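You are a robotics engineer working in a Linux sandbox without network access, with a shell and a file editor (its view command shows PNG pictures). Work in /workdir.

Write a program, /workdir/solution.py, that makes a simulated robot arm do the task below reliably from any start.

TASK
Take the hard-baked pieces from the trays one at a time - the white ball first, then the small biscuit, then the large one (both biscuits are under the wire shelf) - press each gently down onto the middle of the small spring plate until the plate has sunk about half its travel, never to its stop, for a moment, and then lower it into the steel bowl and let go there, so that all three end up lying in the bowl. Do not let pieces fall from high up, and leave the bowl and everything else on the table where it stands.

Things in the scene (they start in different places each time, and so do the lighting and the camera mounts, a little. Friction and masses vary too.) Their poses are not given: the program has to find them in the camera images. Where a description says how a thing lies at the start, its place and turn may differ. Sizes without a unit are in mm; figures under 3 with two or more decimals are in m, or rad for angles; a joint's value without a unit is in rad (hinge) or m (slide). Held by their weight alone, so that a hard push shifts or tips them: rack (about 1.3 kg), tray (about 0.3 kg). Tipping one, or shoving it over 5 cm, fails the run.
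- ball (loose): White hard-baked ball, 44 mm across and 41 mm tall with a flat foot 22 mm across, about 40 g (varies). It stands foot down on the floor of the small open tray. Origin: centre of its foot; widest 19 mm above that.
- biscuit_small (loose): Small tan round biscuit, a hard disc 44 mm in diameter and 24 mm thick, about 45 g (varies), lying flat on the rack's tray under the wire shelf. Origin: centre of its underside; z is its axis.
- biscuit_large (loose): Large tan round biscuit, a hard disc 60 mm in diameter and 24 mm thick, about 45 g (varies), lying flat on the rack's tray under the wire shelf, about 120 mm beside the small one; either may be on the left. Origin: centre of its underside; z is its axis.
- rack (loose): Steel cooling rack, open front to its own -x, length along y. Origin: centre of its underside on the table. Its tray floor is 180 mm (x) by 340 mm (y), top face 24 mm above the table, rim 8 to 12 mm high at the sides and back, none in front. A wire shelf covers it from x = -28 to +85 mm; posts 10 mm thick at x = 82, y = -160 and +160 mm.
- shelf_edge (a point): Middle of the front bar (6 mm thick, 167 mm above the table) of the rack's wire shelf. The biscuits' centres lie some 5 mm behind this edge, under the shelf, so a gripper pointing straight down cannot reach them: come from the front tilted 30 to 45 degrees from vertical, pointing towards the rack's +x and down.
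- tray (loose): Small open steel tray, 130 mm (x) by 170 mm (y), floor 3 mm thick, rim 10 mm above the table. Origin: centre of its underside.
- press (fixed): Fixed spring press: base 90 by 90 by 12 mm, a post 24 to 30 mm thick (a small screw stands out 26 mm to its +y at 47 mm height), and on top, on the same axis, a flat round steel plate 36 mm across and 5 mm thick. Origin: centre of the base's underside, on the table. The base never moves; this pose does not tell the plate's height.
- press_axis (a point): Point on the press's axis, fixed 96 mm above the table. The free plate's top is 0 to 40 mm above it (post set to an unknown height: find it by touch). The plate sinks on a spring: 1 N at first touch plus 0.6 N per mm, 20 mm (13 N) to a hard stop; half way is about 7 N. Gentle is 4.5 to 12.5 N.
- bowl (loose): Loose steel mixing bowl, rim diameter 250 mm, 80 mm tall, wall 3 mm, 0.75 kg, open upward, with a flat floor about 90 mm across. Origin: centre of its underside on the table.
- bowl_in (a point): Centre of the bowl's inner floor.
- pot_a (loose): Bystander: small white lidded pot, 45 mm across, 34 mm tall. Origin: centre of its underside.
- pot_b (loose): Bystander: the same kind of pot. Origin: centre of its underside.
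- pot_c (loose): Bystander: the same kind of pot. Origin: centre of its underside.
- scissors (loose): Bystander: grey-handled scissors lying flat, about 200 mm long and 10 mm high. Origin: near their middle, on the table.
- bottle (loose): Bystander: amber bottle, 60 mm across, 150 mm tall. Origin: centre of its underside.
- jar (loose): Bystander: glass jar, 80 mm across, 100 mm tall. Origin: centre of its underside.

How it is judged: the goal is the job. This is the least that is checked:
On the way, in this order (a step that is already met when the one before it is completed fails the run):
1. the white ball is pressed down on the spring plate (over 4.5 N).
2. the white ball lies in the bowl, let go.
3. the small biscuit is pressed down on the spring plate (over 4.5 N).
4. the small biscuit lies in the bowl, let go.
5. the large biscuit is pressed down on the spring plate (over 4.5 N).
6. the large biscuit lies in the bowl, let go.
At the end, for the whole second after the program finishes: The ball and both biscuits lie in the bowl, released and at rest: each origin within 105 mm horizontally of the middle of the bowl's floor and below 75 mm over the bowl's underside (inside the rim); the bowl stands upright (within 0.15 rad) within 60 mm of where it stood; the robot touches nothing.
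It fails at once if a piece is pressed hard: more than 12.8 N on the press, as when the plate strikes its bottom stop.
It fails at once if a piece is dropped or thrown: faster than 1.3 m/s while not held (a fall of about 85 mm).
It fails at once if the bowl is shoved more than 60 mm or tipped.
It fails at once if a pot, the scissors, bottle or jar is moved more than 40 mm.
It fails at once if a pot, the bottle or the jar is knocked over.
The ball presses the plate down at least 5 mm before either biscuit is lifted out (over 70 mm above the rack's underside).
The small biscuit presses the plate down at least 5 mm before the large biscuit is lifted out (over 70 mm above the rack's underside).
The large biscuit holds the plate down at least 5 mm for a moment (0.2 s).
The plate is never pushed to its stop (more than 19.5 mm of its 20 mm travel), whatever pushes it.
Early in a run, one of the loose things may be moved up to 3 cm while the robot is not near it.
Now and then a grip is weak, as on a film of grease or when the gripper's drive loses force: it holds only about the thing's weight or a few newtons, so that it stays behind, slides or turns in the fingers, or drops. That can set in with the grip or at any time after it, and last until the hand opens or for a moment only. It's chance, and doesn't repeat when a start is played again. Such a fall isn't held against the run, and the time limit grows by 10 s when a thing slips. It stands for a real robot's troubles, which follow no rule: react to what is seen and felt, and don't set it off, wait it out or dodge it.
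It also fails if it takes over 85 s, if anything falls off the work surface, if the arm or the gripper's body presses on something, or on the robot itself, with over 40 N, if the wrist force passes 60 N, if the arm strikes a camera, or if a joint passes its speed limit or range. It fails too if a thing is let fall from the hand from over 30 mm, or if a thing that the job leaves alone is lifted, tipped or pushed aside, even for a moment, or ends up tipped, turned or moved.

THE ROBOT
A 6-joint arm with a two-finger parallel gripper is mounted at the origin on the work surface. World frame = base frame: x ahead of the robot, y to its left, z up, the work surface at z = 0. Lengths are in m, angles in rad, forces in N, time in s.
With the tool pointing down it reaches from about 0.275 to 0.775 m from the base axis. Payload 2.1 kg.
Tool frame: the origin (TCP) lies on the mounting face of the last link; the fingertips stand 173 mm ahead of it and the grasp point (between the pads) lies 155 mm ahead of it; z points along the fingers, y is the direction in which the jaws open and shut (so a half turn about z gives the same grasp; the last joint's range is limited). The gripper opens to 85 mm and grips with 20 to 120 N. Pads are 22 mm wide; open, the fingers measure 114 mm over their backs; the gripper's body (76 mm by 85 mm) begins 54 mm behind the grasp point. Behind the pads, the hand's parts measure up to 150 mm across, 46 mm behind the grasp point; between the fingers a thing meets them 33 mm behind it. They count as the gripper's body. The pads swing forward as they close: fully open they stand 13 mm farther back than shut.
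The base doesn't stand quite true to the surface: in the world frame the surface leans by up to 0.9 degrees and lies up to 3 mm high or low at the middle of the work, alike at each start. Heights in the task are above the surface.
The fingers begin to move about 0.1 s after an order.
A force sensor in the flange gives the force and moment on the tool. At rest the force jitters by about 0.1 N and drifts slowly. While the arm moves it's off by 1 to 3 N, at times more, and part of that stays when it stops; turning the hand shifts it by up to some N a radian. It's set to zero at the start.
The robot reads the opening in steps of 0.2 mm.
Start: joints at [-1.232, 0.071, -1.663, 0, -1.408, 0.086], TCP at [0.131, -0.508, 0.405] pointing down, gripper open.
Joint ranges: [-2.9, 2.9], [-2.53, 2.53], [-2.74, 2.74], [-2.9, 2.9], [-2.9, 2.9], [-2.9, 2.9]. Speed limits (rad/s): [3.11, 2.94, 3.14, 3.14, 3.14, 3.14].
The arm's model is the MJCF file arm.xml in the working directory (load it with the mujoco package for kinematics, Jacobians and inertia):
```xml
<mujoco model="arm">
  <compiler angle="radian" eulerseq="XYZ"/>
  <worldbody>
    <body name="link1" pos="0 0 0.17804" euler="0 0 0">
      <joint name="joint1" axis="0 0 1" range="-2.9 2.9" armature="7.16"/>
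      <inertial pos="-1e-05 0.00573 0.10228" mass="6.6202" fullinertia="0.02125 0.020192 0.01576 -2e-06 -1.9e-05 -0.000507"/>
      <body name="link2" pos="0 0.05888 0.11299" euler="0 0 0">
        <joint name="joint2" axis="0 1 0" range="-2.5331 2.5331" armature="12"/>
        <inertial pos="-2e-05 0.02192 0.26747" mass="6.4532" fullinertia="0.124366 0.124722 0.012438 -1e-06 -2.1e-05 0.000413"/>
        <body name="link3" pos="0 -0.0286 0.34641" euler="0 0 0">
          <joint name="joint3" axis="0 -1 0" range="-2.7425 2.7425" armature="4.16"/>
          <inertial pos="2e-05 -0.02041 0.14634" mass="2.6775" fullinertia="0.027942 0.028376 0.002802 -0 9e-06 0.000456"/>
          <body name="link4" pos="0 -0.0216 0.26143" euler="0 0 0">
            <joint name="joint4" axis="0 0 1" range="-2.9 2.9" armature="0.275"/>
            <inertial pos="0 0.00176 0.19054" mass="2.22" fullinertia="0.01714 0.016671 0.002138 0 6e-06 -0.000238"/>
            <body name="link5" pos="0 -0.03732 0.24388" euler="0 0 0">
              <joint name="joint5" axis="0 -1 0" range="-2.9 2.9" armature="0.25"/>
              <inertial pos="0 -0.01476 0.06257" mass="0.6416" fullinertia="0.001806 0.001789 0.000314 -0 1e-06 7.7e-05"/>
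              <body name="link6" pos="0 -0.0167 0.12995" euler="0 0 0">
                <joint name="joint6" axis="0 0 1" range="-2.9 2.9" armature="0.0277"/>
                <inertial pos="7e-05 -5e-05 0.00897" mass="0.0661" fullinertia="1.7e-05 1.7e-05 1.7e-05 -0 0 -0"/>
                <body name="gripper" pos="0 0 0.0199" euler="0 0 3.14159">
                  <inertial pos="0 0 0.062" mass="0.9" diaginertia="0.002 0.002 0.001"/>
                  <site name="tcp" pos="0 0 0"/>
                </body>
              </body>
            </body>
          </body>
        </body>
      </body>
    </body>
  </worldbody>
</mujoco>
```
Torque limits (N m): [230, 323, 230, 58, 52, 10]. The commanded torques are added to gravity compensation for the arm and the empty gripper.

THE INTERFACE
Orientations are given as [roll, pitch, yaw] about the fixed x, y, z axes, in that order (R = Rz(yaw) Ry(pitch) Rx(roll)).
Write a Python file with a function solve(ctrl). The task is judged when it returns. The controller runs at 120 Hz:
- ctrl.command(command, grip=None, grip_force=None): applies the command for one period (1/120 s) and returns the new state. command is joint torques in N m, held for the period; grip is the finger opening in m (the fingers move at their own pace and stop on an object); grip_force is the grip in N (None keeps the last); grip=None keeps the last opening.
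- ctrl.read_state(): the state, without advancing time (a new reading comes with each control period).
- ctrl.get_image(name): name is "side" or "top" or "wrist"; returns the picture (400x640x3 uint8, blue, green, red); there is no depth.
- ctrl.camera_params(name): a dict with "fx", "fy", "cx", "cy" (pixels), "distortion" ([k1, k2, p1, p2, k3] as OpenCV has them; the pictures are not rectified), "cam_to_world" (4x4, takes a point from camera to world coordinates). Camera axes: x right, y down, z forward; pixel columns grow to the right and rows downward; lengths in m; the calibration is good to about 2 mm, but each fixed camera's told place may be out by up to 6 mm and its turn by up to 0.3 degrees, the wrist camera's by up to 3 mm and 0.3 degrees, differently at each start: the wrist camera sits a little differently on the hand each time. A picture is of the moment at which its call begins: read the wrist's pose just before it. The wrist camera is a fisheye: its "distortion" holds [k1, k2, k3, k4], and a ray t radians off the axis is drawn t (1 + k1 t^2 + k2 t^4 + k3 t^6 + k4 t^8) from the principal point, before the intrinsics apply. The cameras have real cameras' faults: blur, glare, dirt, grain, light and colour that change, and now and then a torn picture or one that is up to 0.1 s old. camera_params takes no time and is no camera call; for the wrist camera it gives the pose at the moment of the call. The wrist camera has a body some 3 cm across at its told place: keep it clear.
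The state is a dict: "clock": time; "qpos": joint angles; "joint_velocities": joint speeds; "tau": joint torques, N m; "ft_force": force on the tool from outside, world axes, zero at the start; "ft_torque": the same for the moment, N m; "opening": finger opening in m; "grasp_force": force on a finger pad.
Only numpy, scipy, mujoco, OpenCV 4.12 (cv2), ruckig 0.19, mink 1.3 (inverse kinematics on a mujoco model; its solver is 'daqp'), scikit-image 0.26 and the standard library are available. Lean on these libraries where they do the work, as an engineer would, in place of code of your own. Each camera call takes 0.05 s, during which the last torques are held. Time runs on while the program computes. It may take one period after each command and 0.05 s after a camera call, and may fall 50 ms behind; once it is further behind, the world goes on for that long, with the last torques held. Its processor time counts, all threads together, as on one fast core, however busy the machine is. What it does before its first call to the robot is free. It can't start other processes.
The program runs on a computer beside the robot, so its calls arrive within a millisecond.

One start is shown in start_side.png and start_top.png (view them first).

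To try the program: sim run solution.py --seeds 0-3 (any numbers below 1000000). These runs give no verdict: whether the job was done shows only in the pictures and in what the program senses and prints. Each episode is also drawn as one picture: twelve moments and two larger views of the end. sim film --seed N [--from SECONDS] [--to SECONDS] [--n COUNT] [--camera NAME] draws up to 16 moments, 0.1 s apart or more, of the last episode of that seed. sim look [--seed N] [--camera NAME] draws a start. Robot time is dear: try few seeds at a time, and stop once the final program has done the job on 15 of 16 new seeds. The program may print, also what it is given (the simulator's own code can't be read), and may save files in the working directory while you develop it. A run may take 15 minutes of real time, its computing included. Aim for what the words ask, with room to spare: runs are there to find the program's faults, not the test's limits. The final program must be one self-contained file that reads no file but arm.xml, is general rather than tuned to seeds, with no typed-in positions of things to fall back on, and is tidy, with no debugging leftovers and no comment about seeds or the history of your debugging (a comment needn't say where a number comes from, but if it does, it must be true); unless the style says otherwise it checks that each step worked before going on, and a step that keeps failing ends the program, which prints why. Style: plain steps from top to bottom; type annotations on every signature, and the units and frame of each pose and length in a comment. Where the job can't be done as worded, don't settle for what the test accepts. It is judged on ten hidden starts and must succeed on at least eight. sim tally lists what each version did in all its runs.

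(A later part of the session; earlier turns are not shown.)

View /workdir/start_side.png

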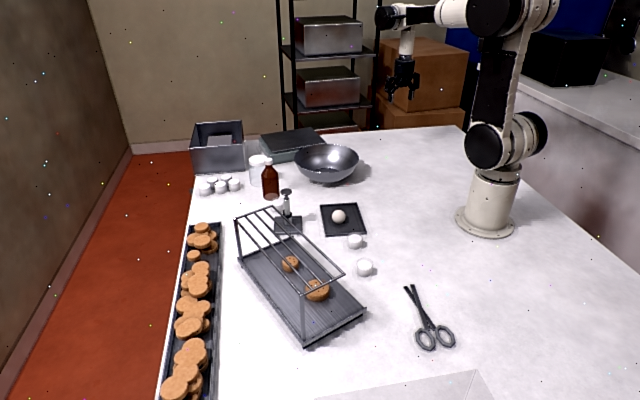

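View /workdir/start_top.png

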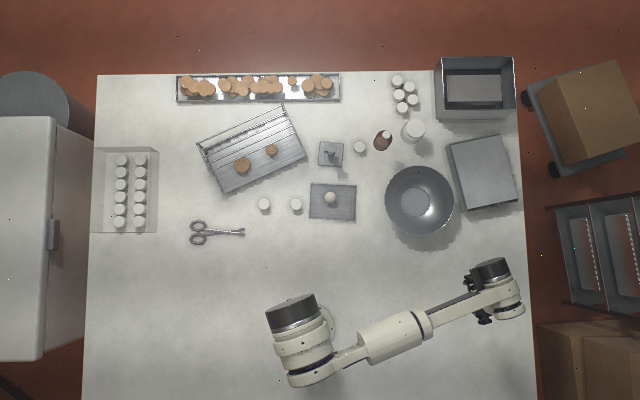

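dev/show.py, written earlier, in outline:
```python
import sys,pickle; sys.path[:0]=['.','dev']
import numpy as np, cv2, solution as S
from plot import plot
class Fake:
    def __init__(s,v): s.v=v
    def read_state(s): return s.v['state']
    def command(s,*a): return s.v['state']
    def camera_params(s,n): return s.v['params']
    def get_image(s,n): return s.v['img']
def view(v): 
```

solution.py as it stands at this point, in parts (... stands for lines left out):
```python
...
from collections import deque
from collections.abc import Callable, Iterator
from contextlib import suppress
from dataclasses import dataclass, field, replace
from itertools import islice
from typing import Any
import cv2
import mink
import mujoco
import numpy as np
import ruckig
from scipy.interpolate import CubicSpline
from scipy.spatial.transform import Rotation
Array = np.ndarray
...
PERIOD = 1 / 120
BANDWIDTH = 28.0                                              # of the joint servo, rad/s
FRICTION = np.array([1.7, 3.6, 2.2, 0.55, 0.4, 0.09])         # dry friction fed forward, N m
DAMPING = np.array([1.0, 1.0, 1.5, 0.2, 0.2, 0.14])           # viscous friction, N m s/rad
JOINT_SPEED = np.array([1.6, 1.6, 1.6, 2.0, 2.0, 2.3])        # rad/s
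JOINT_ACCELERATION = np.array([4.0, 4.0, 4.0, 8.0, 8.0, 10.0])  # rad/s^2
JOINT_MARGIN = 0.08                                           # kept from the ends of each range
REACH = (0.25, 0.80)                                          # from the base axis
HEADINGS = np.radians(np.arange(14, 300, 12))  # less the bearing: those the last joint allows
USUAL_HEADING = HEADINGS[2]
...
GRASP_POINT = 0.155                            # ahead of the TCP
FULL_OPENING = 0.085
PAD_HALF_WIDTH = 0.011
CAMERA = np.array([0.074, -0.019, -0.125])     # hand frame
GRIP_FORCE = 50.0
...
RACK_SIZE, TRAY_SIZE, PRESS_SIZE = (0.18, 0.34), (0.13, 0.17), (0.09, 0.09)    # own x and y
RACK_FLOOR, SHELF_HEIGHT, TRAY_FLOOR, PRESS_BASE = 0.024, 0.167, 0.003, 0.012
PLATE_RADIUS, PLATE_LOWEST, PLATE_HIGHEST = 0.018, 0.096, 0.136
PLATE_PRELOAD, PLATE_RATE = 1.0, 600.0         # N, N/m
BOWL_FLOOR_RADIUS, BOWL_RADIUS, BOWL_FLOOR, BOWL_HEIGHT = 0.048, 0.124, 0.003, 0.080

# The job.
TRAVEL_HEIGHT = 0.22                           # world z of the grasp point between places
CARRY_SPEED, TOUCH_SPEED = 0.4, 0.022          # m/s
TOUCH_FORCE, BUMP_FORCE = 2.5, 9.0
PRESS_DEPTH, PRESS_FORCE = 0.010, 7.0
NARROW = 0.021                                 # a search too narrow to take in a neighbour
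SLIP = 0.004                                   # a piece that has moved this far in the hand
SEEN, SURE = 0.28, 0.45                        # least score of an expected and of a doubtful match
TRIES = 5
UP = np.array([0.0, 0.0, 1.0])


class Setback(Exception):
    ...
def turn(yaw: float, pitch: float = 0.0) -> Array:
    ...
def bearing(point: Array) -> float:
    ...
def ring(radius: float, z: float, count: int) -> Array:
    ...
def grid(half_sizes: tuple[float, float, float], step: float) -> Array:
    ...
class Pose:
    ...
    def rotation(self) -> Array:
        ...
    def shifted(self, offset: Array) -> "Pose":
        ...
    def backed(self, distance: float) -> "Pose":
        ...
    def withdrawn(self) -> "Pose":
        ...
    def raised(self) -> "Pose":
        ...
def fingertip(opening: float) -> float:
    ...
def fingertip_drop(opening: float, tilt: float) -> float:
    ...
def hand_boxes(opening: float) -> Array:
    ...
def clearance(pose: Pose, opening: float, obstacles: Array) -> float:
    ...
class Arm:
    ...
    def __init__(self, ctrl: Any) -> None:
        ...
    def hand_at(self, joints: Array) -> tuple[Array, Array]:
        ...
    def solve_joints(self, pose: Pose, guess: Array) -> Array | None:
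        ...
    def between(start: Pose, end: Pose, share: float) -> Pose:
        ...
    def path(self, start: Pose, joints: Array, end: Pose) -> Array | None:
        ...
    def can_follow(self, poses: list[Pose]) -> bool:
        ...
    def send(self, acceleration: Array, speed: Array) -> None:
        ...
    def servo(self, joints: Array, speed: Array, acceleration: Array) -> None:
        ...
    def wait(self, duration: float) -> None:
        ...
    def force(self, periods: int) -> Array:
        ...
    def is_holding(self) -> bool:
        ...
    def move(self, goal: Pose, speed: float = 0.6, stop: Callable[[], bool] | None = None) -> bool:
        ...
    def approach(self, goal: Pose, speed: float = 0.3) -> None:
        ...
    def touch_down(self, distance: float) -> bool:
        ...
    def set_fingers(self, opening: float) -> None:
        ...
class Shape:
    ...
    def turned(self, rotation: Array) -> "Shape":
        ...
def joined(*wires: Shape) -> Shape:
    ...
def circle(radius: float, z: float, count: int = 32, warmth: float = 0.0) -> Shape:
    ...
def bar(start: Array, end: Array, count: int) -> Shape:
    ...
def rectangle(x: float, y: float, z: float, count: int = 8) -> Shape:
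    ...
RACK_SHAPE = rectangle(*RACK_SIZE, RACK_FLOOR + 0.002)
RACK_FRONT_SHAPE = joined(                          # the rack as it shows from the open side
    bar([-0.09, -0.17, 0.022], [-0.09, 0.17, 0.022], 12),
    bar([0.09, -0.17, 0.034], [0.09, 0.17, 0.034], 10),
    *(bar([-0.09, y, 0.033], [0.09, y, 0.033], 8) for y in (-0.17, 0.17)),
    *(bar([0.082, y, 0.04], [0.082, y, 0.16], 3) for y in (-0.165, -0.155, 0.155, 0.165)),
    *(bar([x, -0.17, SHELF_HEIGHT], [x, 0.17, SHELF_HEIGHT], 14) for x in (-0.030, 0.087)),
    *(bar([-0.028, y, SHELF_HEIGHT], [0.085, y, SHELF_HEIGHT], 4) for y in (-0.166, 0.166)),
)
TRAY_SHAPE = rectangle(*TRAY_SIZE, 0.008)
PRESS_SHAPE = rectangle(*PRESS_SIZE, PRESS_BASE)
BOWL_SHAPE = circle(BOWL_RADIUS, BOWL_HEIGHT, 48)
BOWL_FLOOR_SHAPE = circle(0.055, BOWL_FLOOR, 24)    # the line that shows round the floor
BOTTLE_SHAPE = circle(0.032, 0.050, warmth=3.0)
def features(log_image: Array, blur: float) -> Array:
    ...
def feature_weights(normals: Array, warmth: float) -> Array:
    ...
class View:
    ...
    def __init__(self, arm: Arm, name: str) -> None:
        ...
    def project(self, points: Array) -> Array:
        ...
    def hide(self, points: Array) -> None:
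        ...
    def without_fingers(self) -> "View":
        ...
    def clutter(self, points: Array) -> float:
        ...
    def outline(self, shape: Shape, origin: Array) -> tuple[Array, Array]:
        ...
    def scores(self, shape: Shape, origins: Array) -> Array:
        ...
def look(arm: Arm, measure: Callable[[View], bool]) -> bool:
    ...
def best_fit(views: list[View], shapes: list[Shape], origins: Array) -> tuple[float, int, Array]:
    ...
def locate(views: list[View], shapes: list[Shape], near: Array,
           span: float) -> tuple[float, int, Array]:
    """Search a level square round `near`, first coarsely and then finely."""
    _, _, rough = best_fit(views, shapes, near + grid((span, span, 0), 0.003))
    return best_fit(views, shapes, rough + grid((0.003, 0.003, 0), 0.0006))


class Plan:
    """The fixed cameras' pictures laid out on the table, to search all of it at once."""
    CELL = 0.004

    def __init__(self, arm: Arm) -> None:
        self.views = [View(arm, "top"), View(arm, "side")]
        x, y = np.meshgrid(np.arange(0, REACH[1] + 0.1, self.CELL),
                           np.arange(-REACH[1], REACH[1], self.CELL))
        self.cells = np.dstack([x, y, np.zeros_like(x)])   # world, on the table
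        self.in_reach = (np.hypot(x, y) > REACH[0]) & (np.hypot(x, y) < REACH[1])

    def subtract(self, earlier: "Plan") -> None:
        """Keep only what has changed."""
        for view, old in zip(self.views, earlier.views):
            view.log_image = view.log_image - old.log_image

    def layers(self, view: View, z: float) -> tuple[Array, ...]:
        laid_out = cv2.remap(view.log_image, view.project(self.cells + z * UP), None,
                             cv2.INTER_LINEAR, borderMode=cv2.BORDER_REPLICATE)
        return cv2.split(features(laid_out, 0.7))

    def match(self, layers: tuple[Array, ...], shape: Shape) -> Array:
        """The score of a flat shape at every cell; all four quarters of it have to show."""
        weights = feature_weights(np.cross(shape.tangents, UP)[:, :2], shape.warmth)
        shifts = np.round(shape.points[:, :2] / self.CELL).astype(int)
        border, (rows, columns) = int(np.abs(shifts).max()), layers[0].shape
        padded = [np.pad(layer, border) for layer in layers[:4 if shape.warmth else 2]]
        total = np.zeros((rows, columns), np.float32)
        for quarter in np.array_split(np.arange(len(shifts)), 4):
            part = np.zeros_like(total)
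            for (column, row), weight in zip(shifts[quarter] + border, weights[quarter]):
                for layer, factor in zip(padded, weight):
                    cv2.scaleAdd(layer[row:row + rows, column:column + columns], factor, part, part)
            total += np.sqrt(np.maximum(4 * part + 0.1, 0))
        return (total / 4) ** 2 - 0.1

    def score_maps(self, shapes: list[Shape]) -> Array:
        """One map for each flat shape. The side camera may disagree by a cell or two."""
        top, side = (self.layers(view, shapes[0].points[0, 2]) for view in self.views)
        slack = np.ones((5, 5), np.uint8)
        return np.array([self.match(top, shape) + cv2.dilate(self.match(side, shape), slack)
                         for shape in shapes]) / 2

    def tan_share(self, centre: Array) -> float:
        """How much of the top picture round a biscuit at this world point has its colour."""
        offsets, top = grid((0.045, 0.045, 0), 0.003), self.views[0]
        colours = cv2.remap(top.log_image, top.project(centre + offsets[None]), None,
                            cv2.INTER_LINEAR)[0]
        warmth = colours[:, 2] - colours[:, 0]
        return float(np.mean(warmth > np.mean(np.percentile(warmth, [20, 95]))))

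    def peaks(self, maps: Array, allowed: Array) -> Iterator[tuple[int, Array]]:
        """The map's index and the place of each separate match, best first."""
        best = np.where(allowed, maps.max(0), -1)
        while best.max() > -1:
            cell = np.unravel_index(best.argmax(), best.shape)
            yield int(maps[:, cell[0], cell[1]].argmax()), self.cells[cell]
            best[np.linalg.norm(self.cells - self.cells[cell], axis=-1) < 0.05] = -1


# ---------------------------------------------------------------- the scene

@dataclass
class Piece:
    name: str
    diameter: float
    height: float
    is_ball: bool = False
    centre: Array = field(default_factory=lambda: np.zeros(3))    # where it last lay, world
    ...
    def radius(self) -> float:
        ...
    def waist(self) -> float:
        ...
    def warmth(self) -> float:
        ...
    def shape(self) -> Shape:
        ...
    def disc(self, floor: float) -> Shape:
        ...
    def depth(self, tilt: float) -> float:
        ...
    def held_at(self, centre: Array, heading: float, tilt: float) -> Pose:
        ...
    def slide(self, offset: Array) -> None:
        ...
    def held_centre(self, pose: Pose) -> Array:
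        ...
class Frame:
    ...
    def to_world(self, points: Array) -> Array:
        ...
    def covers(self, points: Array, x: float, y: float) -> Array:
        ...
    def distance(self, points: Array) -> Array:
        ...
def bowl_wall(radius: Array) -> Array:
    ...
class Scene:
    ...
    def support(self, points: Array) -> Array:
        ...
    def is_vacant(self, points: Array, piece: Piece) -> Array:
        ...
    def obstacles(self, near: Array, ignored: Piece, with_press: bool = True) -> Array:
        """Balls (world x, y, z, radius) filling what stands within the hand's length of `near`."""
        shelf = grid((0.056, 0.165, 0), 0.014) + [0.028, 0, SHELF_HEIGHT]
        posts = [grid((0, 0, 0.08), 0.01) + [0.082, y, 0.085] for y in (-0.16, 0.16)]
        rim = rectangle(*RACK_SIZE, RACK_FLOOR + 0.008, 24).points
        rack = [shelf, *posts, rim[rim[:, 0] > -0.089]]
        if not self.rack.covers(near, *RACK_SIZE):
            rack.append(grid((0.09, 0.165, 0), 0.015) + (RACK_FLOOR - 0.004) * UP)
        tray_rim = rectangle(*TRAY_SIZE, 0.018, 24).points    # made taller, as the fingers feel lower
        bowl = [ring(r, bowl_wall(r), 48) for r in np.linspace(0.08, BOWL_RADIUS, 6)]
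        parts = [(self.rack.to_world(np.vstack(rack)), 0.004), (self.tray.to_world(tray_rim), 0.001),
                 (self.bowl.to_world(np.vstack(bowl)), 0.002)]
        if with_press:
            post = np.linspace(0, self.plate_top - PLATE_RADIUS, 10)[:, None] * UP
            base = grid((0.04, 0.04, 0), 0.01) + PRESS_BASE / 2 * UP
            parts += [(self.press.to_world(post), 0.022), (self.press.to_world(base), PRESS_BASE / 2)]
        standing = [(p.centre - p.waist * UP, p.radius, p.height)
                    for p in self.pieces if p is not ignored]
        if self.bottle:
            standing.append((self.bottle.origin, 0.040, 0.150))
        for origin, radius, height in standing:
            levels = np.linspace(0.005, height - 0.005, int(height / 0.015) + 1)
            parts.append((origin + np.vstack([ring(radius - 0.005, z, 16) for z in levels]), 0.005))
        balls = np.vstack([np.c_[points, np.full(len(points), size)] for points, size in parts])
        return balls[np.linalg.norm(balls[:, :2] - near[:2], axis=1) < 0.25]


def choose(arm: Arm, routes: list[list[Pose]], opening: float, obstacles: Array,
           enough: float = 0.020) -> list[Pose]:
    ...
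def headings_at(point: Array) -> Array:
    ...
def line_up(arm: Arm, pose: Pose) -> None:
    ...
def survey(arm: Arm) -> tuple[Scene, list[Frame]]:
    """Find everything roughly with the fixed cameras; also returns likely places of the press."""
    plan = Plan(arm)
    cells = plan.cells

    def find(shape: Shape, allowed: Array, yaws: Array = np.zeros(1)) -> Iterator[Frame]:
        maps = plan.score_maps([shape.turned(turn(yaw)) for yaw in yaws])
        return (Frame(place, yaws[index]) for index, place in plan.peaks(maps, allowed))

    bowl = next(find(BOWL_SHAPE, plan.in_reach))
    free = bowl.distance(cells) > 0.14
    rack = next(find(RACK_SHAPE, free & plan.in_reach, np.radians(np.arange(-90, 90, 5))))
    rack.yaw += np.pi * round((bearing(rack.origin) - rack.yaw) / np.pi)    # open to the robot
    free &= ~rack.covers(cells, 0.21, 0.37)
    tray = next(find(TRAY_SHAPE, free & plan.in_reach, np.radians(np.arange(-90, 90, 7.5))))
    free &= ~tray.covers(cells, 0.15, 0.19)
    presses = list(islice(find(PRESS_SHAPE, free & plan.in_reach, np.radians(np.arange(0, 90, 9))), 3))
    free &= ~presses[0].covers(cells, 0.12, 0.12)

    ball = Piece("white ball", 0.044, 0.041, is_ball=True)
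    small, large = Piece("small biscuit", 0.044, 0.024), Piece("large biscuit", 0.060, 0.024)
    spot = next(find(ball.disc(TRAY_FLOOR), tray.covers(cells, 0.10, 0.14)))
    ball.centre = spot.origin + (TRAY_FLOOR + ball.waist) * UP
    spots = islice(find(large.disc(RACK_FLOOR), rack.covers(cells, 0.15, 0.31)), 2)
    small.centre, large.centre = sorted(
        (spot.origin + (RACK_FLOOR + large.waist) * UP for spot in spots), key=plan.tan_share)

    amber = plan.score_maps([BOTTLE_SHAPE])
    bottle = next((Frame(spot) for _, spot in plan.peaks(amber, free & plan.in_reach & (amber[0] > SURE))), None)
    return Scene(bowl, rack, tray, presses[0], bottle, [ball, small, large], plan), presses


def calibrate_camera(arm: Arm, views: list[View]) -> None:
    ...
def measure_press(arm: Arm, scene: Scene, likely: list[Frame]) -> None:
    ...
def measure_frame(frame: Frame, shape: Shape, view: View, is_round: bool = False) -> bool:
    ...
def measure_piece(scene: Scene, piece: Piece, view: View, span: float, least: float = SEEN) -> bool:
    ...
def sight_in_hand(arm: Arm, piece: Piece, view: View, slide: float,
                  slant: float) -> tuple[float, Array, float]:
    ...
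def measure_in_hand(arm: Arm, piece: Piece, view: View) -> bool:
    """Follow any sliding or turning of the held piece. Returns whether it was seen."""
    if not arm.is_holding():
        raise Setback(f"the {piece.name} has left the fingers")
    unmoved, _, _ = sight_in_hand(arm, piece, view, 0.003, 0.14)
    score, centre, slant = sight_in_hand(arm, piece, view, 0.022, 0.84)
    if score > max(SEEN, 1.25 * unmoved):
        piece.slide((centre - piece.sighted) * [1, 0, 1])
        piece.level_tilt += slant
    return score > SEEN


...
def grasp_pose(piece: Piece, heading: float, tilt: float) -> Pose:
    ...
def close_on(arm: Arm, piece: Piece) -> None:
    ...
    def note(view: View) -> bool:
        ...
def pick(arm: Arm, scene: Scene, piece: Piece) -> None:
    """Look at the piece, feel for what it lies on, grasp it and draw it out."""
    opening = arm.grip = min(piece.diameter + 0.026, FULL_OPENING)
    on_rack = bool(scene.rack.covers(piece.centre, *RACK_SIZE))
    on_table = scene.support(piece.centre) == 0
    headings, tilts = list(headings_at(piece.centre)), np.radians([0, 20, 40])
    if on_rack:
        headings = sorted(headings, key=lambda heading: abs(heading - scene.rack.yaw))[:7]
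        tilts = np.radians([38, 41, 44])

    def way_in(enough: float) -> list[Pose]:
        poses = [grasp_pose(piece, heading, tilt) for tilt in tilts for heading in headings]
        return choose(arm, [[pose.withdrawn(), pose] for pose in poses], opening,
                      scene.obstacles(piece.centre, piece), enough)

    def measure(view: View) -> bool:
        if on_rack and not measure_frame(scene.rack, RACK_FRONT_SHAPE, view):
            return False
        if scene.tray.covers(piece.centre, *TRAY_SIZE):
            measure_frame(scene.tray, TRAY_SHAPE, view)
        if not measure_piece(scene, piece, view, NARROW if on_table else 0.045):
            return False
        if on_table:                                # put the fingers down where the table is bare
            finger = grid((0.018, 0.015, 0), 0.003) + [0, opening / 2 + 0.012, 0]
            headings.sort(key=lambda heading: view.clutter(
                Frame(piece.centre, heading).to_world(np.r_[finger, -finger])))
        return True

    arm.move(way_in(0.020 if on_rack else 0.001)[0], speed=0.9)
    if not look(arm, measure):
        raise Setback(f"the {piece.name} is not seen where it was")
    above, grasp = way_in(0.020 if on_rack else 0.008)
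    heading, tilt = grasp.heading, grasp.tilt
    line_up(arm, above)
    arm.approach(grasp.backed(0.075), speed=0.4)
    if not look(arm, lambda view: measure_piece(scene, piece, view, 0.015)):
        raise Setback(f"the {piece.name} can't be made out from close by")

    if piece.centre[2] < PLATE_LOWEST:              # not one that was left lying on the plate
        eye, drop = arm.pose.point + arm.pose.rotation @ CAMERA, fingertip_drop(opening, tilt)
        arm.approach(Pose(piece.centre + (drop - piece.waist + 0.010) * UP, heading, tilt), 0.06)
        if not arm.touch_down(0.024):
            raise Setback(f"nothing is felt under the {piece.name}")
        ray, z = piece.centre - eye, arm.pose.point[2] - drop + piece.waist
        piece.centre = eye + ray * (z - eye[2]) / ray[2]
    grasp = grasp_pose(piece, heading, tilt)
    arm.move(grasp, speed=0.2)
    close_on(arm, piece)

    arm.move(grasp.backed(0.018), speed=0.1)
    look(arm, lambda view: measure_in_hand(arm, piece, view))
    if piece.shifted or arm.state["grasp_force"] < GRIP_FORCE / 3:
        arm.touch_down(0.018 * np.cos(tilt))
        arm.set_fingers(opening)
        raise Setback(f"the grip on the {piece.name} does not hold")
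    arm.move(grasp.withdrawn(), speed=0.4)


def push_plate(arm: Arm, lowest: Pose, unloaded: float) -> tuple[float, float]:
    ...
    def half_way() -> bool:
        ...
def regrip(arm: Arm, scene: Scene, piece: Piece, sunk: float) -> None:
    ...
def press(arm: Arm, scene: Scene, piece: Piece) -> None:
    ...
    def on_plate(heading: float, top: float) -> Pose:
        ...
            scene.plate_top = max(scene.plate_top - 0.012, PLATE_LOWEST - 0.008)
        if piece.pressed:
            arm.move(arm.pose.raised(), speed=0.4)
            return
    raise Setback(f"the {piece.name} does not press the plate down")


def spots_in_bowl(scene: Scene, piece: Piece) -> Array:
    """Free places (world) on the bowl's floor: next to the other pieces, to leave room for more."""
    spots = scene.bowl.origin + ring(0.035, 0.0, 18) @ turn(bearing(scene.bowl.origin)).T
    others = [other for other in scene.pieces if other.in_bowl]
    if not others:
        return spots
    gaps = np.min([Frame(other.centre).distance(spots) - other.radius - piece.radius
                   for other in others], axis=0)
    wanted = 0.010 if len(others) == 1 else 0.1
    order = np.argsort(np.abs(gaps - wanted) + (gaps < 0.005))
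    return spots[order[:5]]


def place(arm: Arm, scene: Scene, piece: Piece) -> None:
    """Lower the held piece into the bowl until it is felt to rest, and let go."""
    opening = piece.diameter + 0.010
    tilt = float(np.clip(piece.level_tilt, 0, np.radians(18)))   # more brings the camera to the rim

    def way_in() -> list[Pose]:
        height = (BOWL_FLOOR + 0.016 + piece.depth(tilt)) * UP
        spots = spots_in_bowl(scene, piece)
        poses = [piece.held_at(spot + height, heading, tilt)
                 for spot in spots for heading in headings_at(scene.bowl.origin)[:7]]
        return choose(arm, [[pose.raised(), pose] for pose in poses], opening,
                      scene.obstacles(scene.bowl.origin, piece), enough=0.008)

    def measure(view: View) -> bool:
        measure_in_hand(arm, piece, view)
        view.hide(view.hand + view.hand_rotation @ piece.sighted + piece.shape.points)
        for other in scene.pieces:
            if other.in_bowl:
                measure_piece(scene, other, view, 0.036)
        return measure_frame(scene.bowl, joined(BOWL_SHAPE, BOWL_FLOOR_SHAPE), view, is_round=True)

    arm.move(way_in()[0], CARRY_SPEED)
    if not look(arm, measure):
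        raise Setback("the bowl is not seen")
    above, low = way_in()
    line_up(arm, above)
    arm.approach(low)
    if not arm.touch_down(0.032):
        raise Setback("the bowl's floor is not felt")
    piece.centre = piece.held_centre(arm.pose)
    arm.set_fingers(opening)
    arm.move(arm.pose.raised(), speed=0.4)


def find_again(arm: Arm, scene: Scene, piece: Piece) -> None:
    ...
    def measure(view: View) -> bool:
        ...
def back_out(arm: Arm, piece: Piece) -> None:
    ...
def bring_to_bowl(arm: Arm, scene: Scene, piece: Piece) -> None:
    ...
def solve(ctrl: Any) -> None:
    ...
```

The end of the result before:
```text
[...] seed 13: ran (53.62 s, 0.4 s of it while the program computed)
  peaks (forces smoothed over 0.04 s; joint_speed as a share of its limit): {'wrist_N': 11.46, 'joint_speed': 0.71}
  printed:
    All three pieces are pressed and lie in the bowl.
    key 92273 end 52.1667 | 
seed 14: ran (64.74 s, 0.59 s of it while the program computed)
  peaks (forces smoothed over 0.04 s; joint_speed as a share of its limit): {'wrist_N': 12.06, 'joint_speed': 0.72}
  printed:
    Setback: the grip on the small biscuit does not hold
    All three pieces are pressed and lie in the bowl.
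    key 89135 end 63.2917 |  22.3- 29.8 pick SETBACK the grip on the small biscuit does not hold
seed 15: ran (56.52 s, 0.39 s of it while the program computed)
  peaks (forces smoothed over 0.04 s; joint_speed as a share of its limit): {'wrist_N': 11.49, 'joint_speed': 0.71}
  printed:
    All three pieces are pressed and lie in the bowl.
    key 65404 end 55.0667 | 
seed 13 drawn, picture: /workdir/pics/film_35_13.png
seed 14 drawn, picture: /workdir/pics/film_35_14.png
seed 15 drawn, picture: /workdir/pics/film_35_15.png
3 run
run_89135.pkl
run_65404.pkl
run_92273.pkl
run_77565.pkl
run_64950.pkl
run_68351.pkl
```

```bash
cd /workdir; for k in 89135 65404 92273 77565 64950; do echo == $k; python dev/show.py $k | grep -E "push|touch|choose|regrip|SETB|True open|press s" | cut -c7- | paste - - -; done; python dev/show.py 68351 12 36 | grep -v sight
```

View /workdir/pics/m0.png

```text
== 89135
  3.6 measure_press s=0.65 [629.2 -57.   -0. ] top 96.0 z -2.0	  3.6 choose head 146 rel 146 tilt 0 gap 4.6	  5.1 choose head 26 rel 27 tilt 0 gap 10.0
  9.5 touch True after 8.6	 11.8 choose head 33 rel 38 tilt 0 gap 116.9	 16.8 push_plate F=7.24 excess=-0.2 z=110.6
 17.6 choose head -8 rel 37 tilt 0 gap 9.8	 19.1 choose head -9 rel 37 tilt 0 gap 9.7	 21.1 touch True after 15.4
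 22.3 choose head 46 rel 26 tilt 38 gap 23.7	 23.8 choose head 46 rel 27 tilt 38 gap 22.9	 27.0 touch True after 9.7
 29.4 touch False after 14.2	 29.8 pick SETBACK the grip on the small biscuit does not hold	 31.8 choose head 45 rel 26 tilt 38 gap 32.8
 32.3 choose head 45 rel 26 tilt 38 gap 32.5	 35.5 touch True after 9.9	 37.9 choose head 33 rel 38 tilt 38 gap 107.3
 41.2 push_plate F=7.08 excess=0.3 z=110.2	 42.1 choose head 3 rel 53 tilt 18 gap 8.1	 43.7 choose head 4 rel 53 tilt 18 gap 8.2
 45.8 touch True after 19.8	 47.0 choose head 44 rel 14 tilt 38 gap 23.2	 48.8 choose head 44 rel 15 tilt 38 gap 23.3
 52.0 touch True after 9.5	 54.5 choose head 33 rel 38 tilt 38 gap 106.9	 58.1 push_plate F=7.02 excess=-0.3 z=108.0
 59.0 choose head -8 rel 38 tilt 18 gap 9.3	 60.5 choose head -9 rel 38 tilt 18 gap 9.3	 62.1 touch True after 8.8
== 65404
  3.4 measure_press s=0.57 [ 630.2 -184.8   -0. ] top 127.0 z -1.0	  3.4 choose head 22 rel 38 tilt 0 gap 4.7	  4.8 choose head 22 rel 38 tilt 0 gap 8.9
  7.9 touch True after 9.3	 10.2 choose head 22 rel 38 tilt 0 gap 159.7	 14.0 push_plate F=7.12 excess=1.1 z=139.8
 14.8 choose head -5 rel 37 tilt 0 gap 9.5	 16.0 choose head -5 rel 37 tilt 0 gap 9.6	 17.9 touch True after 15.2
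 19.1 choose head 28 rel 14 tilt 41 gap 21.9	 20.5 choose head 28 rel 15 tilt 41 gap 22.0	 23.9 touch True after 10.4
 26.4 choose head 22 rel 38 tilt 41 gap 94.6	 27.6 measure_in_hand s=0.31 [13.1  0.  15. ] tilt 17 shifted True open 40.7 50N	 30.0 push_plate F=1.57 excess=0.1 z=149.3
 30.1 measure_in_hand s=0.44 [11.3  0.   9.3] tilt 41 shifted True open 40.7 50N	 31.6 regrip 	 33.4 push_plate F=6.86 excess=-0.4 z=142.5
 34.2 choose head -5 rel 42 tilt 18 gap 9.4	 35.5 choose head -5 rel 42 tilt 18 gap 8.4	 37.5 touch True after 17.8
 38.8 choose head 39 rel 14 tilt 44 gap 23.7	 40.4 choose head 39 rel 15 tilt 44 gap 18.4	 43.7 touch True after 9.8
 46.4 choose head 22 rel 38 tilt 44 gap 85.8	 50.0 push_plate F=6.62 excess=0.3 z=137.5	 50.8 choose head -5 rel 36 tilt 18 gap 8.1
 52.1 choose head -5 rel 36 tilt 18 gap 8.1	 53.9 touch True after 12.8	
== 92273
  3.4 measure_press s=0.71 [ 667.4 -113.     0. ] top 138.0 z 8.0	  3.4 choose head 35 rel 38 tilt 0 gap 14.9	  4.9 choose head 35 rel 39 tilt 0 gap 17.4
  8.0 touch True after 8.8	 10.4 choose head 28 rel 38 tilt 0 gap 78.2	 13.7 push_plate F=6.84 excess=1.0 z=149.5
 14.5 choose head -8 rel 37 tilt 0 gap 10.0	 15.9 choose head -8 rel 37 tilt 0 gap 9.8	 17.9 touch True after 15.4
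 19.1 choose head 44 rel 14 tilt 38 gap 20.1	 20.7 choose head 44 rel 14 tilt 41 gap 24.9	 24.5 touch True after 9.3
 27.1 choose head 28 rel 38 tilt 41 gap 65.3	 30.7 push_plate F=7.16 excess=0.5 z=148.1	 31.5 choose head 4 rel 53 tilt 18 gap 9.2
 33.0 choose head -8 rel 42 tilt 18 gap 10.4	 35.6 touch True after 19.8	 36.8 choose head 33 rel 14 tilt 38 gap 23.7
 38.4 choose head 33 rel 14 tilt 38 gap 28.8	 41.7 touch True after 10.1	 44.2 choose head 28 rel 38 tilt 38 gap 64.8
 47.5 push_plate F=7.00 excess=1.1 z=145.6	 48.3 choose head -8 rel 38 tilt 18 gap 9.4	 49.8 choose head -8 rel 38 tilt 18 gap 9.4
 51.0 touch True after 0.5		
== 77565
  3.5 measure_press s=0.63 [654.  -46.8  -0. ] top 135.0 z -1.0	  3.5 choose head 28 rel 38 tilt 0 gap 5.7	  4.7 choose head 172 rel 182 tilt 0 gap 12.9
  9.2 touch True after 9.2	 11.6 choose head 34 rel 38 tilt 0 gap 93.0	 15.4 push_plate F=6.85 excess=0.3 z=146.6
 16.2 choose head 0 rel 37 tilt 0 gap 10.1	 17.1 place SETBACK the piece slipped in the fingers on the way	 21.3 choose head 29 rel 38 tilt 0 gap 6.1
 23.2 choose head 101 rel 110 tilt 0 gap 14.4	 27.2 touch True after 9.5	 29.6 choose head 0 rel 37 tilt 0 gap 10.1
 30.9 choose head -0 rel 37 tilt 0 gap 10.0	 32.8 touch True after 15.8	 34.0 choose head 41 rel 14 tilt 44 gap 18.9
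 35.6 choose head 41 rel 14 tilt 44 gap 19.9	 38.9 touch True after 9.4	 41.5 choose head 34 rel 38 tilt 44 gap 109.5
 44.9 push_plate F=6.85 excess=-0.2 z=146.6	 45.7 choose head -0 rel 41 tilt 18 gap 8.9	 47.1 choose head 12 rel 53 tilt 18 gap 10.2
 49.7 touch True after 20.5	 50.9 choose head 31 rel 14 tilt 38 gap 22.1	 52.5 choose head 31 rel 14 tilt 38 gap 22.0
 55.7 touch True after 10.3	 57.2 measure_in_hand s=0.73 [14.6 -0.  18.7] tilt 38 shifted True open 52.1 51N	 57.5 touch True after 0.2
 57.9 pick SETBACK the grip on the large biscuit does not hold	 59.7 choose head 30 rel 14 tilt 38 gap 29.8	 60.3 choose head 30 rel 14 tilt 38 gap 29.2
 63.5 touch True after 10.3	 66.1 choose head 34 rel 38 tilt 38 gap 108.6	 69.2 push_plate F=7.13 excess=0.4 z=143.7
 70.0 choose head -0 rel 38 tilt 18 gap 9.5	 71.3 choose head -0 rel 38 tilt 18 gap 9.5	 72.8 touch True after 6.6
== 64950
  3.6 measure_press s=0.60 [712.6  28.4  -0. ] top 121.0 z -1.0	  3.6 choose head 30 rel 38 tilt 0 gap 26.0	  5.0 choose head 30 rel 37 tilt 0 gap 25.2
  8.1 touch True after 9.0	 10.5 choose head 52 rel 50 tilt 0 gap 25.9	 14.5 push_plate F=7.28 excess=-0.2 z=133.6
 15.4 choose head -0 rel 37 tilt 0 gap 9.9	 17.0 choose head -0 rel 37 tilt 0 gap 9.9	 18.9 touch True after 15.2
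 20.1 choose head 32 rel 14 tilt 38 gap 22.7	 21.6 choose head 32 rel 14 tilt 38 gap 26.9	 24.8 touch True after 9.9
 27.3 choose head 40 rel 38 tilt 38 gap 49.8	 30.6 push_plate F=7.28 excess=0.5 z=132.4	 31.5 choose head 12 rel 53 tilt 18 gap 8.6
 33.2 choose head 12 rel 53 tilt 18 gap 8.7	 35.3 touch True after 20.0	 36.5 choose head 42 rel 14 tilt 38 gap 24.9
 38.2 choose head 42 rel 14 tilt 41 gap 21.6	 41.8 touch True after 9.5	 44.4 choose head 40 rel 38 tilt 41 gap 50.4
 45.2 press SETBACK the piece slipped in the fingers on the way	 49.8 choose head 46 rel 38 tilt 0 gap 36.4	 51.6 choose head 46 rel 38 tilt 0 gap 37.8
 54.8 touch True after 8.6	 57.1 choose head 40 rel 38 tilt 0 gap 24.4	 60.2 push_plate F=6.78 excess=0.5 z=129.4
 61.1 choose head -0 rel 36 tilt 0 gap 0.6	 62.6 choose head -0 rel 36 tilt 0 gap 0.6	 64.3 touch True after 9.9
 11.9- 12.8 press SETBACK the piece slipped in the fingers on the way
 12.8- 14.4 back_out 
 14.6- 14.6 measure_piece s=0.31 white ball [635.1  21.6  19. ]
 14.8- 14.8 measure_piece s=0.31 white ball [635.1  21.6  19. ]
 15.1- 15.1 measure_piece s=0.31 white ball [635.1  21.6  19. ]
 14.4- 17.1 find_again 
 17.1- 17.1 choose head 236 rel 242 tilt 20 gap 5.0
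 18.9- 18.9 measure_piece s=0.26 white ball [624. -64.  19.]
 19.1- 19.1 measure_piece s=0.25 white ball [624. -64.  19.]
 19.4- 19.4 measure_piece s=0.25 white ball [624. -64.  19.]
 17.1- 19.4 pick SETBACK the white ball is not seen where it was
 19.4- 20.7 back_out 
 20.8- 20.8 measure_piece s=0.08 white ball [624. -64.  19.]
 21.1- 21.1 measure_piece s=0.08 white ball [624. -64.  19.]
 21.3- 21.3 measure_piece s=0.09 white ball [624. -64.  19.]
 20.7- 23.4 find_again 
 23.4- 23.4 choose head 236 rel 242 tilt 20 gap 5.0
 25.1- 25.1 measure_piece s=0.26 white ball [624. -64.  19.]
 25.4- 25.4 measure_piece s=0.28 white ball [627.6 -46.   19. ]
 25.4- 25.4 choose head 56 rel 60 tilt 0 gap 14.0
 28.1- 28.1 measure_piece s=0.42 white ball [613.2 -36.4  19. ]
 30.3- 30.3 touch True after 9.0
 30.6- 31.1 close_on 41.6 50N centre [613.1 -36.8  20. ] exp [0.  0.  4.5]
 31.7- 31.7 measure_in_hand s=0.24 [0.  0.  4.5] tilt 0 shifted False open 41.4 51N
 32.0- 32.0 measure_in_hand s=0.24 [0.  0.  4.5] tilt 0 shifted False open 41.4 51N
 32.2- 32.2 measure_in_hand s=0.25 [0.  0.  4.5] tilt 0 shifted False open 41.4 51N
 23.4- 33.2 pick 
 33.2- 33.2 choose head 39 rel 38 tilt 0 gap 93.2
 34.1- 34.1 measure_in_hand s=0.33 [0.  0.  4.5] tilt 0 shifted False open 41.4 51N
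```

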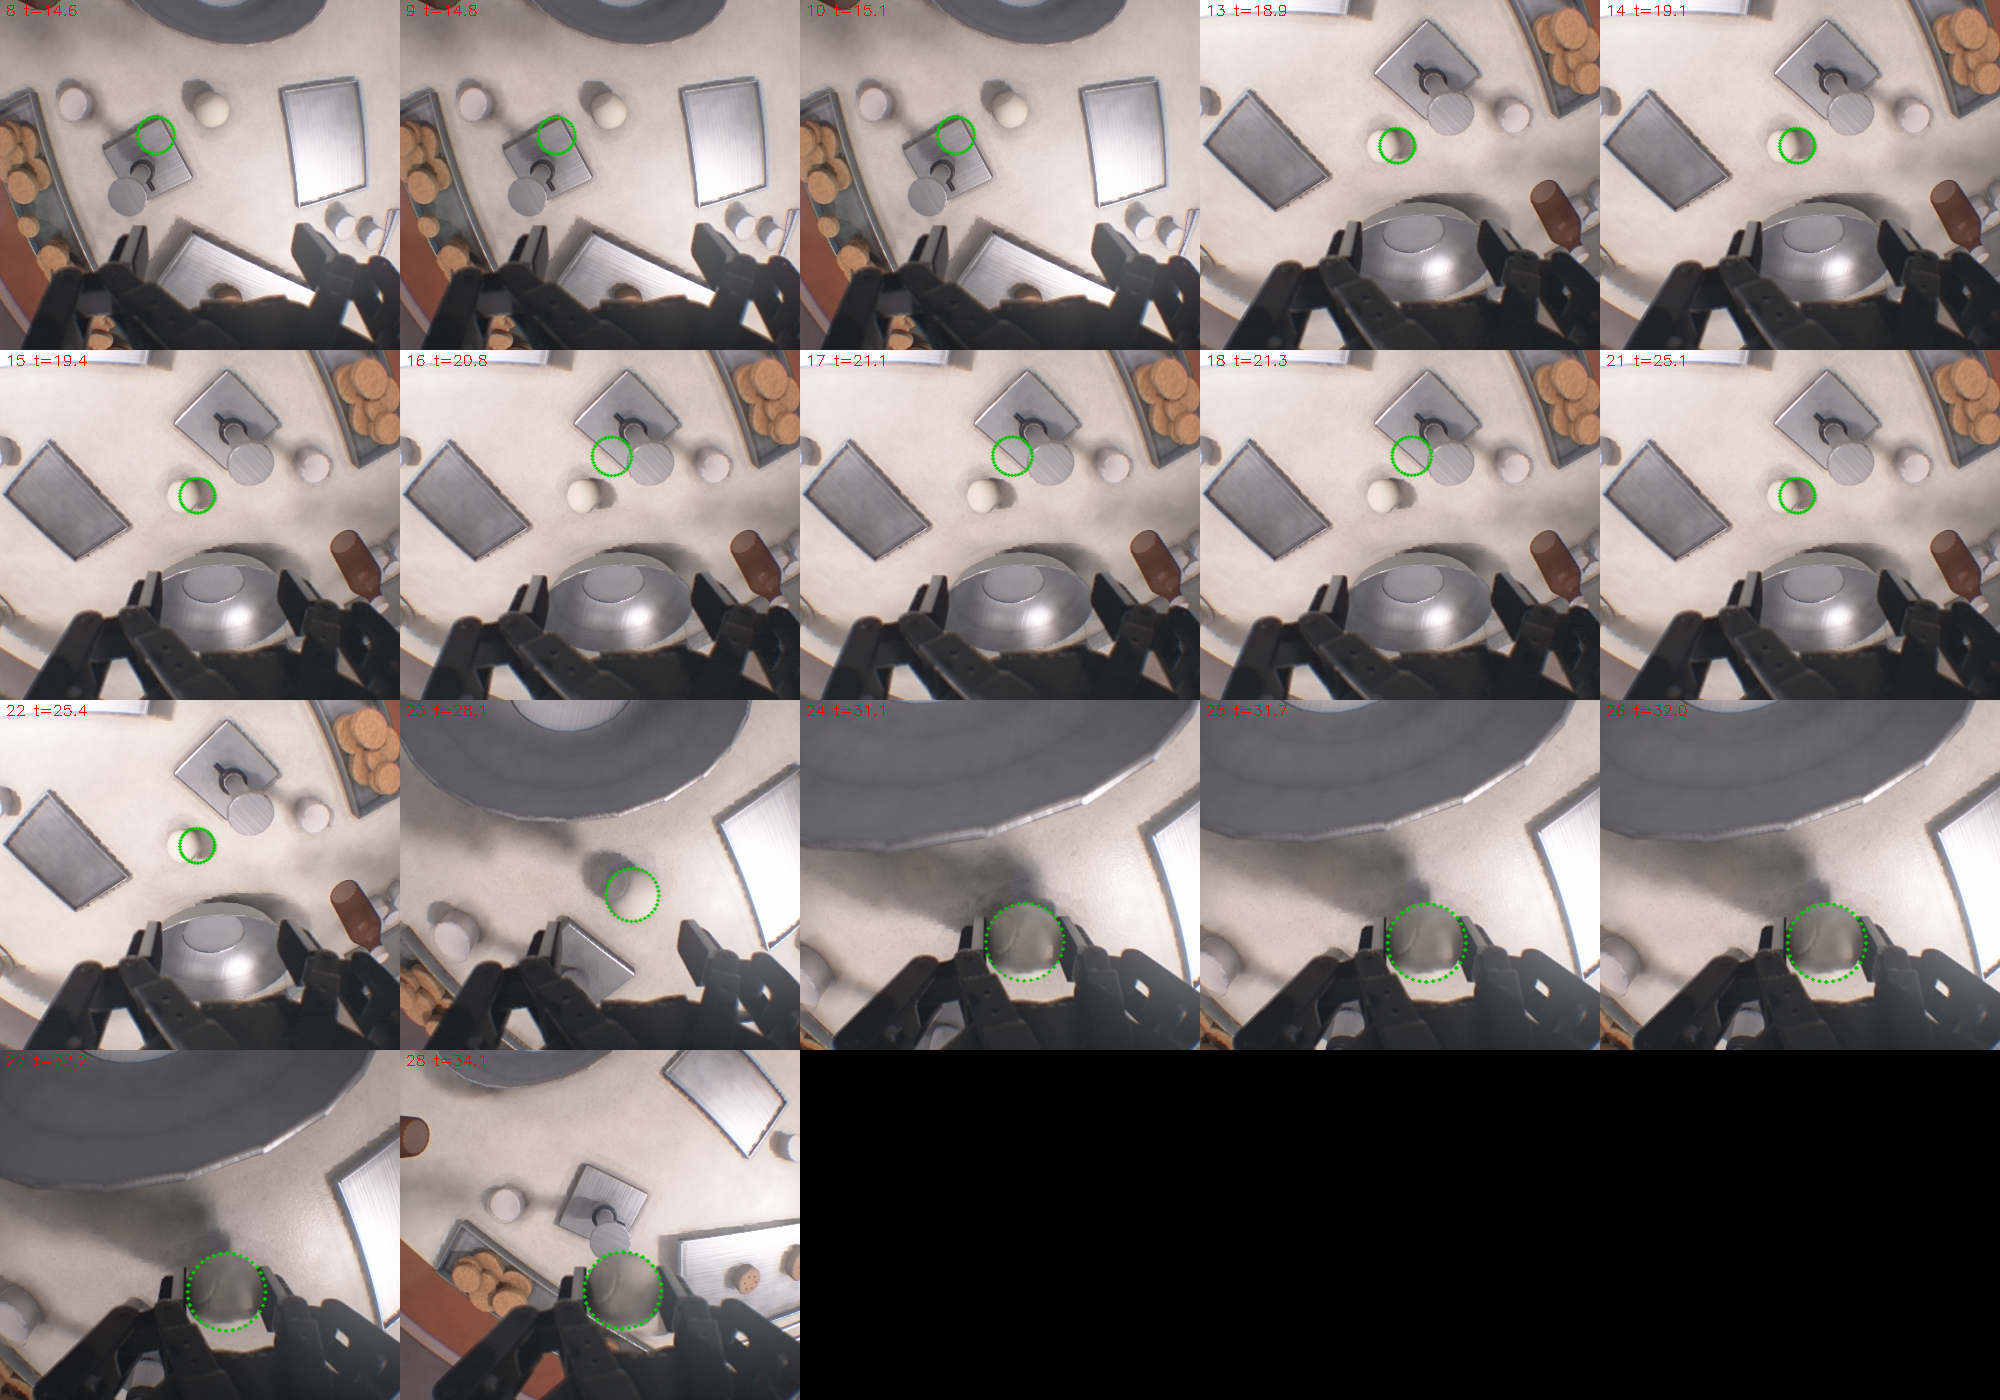

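```bash
cd /workdir; python - <<'E'
s=open('solution.py').read()
def rep(a,b,n=1):
    global s
    assert s.count(a)>=1,a
    s=s.replace(a,b)
def cut(a,b,new=''):
    global s
    i=s.index(a); j=s.index(b,i); s=s[:i]+new+s[j:]
rep("NARROW = 0.021                                 # a search too narrow to take in a neighbour","NARROW = 0.030                                 # half width of a search meant to miss neighbours")
rep("measure_piece(scene, piece, view, 0.015)):","measure_piece(scene, piece, view, 0.021)):")
rep("if score > max(SEEN, 1.25 * unmoved):","if score > max(0.9 * SURE, 1.25 * unmoved):")
rep("[ring(r, bowl_wall(r), 48) for r in np.linspace(0.08, BOWL_RADIUS, 6)]","[ring(r, bowl_wall(r), 48) for r in np.linspace(0.056, BOWL_RADIUS, 10)]")
rep("(self.bowl.to_world(np.vstack(bowl)), 0.002)","(self.bowl.to_world(np.vstack(bowl)), 0.001)")
rep('''    height: float
    is_ball''','''    height: float
    berth: float                      # its side of the bowl's floor, as an angle from the far side
    is_ball''')
rep('''Piece("white ball", 0.044, 0.041, is_ball=True)
    small, large = Piece("small biscuit", 0.044, 0.024), Piece("large biscuit", 0.060, 0.024)''','''Piece("white ball", 0.044, 0.041, np.radians(-25), is_ball=True)
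    small = Piece("small biscuit", 0.044, 0.024, np.radians(80))
    large = Piece("large biscuit", 0.060, 0.024, np.radians(208))''')
cut("def spots_in_bowl","def place(",'''def spots_in_bowl(scene: Scene, piece: Piece) -> Array:
    """The free places (world) round the bowl's floor that are nearest the piece's own."""
    berth = Frame(scene.bowl.origin, bearing(scene.bowl.origin) + piece.berth)
    spots = berth.to_world(ring(0.034, 0.0, 24))
    cost = np.linalg.norm(spots - spots[0], axis=1)
    for other in scene.pieces:
        if other.in_bowl:
            gaps = Frame(other.centre).distance(spots) - other.radius - piece.radius
            cost += 20 * np.maximum(0.004 - gaps, 0)
    return spots[np.argsort(cost)[:6]]


''')
rep("height = (BOWL_FLOOR + 0.016 + piece.depth(tilt)) * UP","height = (BOWL_FLOOR + 0.004 + piece.depth(tilt)) * UP")
rep("scene.obstacles(scene.bowl.origin, piece), enough=0.008)","scene.obstacles(scene.bowl.origin, piece), enough=0.005)")
rep("    arm.approach(low)\n    if not arm.touch_down(0.032):","    arm.approach(low.shifted(0.008 * UP))\n    if not arm.touch_down(0.028):")
open('solution.py','w').write(s)
E
cat > dev/t8.py <<'E'
import sys; sys.path[:0]=['.','dev']
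from show import *
from solution import *
import solution as S
D=load(92273); 
for b in ((.35,-.38),(.62,-.29),(.34,-.26)):
 for lt in (38,44,0):
  arm=Arm(Fake(D['views'][2])); F=lambda x,y:Frame(np.array([x,y,0.]))
  P=[Piece("b", 0.044, 0.041, np.radians(-25), is_ball=True),Piece("s", 0.044, 0.024, np.radians(80)),Piece("l", 0.060, 0.024, np.radians(208))]
  sc=Scene(F(*b),F(.6,.3),F(.45,0),F(.65,0),None,P,None); out=[]
  for p in P:
    p.level_tilt=0 if p.is_ball else np.radians(lt); g=grasp_pose(p,0,p.level_tilt); p.in_hand=(p.centre-g.point)@g.rotation; tilt=min(p.level_tilt,np.radians(18))
    h=(BOWL_FLOOR+.004+p.depth(tilt))*UP; poses=[p.held_at(s+h,hd,tilt) for s in spots_in_bowl(sc,p) for hd in headings_at(sc.bowl.origin)[:7]]
    ob=sc.obstacles(sc.bowl.origin,p); r=choose(arm,[[q.raised(),q] for q in poses],p.diameter+.01,ob,.005)[-1]
    p.centre=p.held_centre(r)*[1,1,0]+(p.waist+.003)*UP; p.in_bowl=True; B=bearing(sc.bowl.origin)
    out.append(f'{p.name} at {np.degrees(bearing(p.centre-sc.bowl.origin)-B)%360:.0f} head {np.degrees(r.heading-B):.0f} gap {clearance(r,p.diameter+.01,ob)*1e3:.1f}')
  print(b,lt,*out,sep=' | ')
E
python dev/t8.py
```

```text
(0.35, -0.38) | 38 | b at 20 head 26 gap 4.4 | s at 170 head 26 gap 5.1 | l at 268 head 86 gap 6.2
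(0.35, -0.38) | 44 | b at 20 head 26 gap 4.4 | s at 155 head 26 gap 5.2 | l at 268 head 74 gap 7.8
Traceback (most recent call last):
  File "/workdir/dev/t8.py", line 14, in <module>
    ob=sc.obstacles(sc.bowl.origin,p); r=choose(arm,[[q.raised(),q] for q in poses],p.diameter+.01,ob,.005)[-1]
                                         ~~~~~~^^^^^^^^^^^^^^^^^^^^^^^^^^^^^^^^^^^^^^^^^^^^^^^^^^^^^^^^^^^^
  File "/workdir/solution.py", line 683, in choose
    raise Setback(f"there is no room for the hand at {routes[0][-1].point.round(3)}")
solution.Setback: there is no room for the hand at [ 0.331 -0.408  0.026]
```

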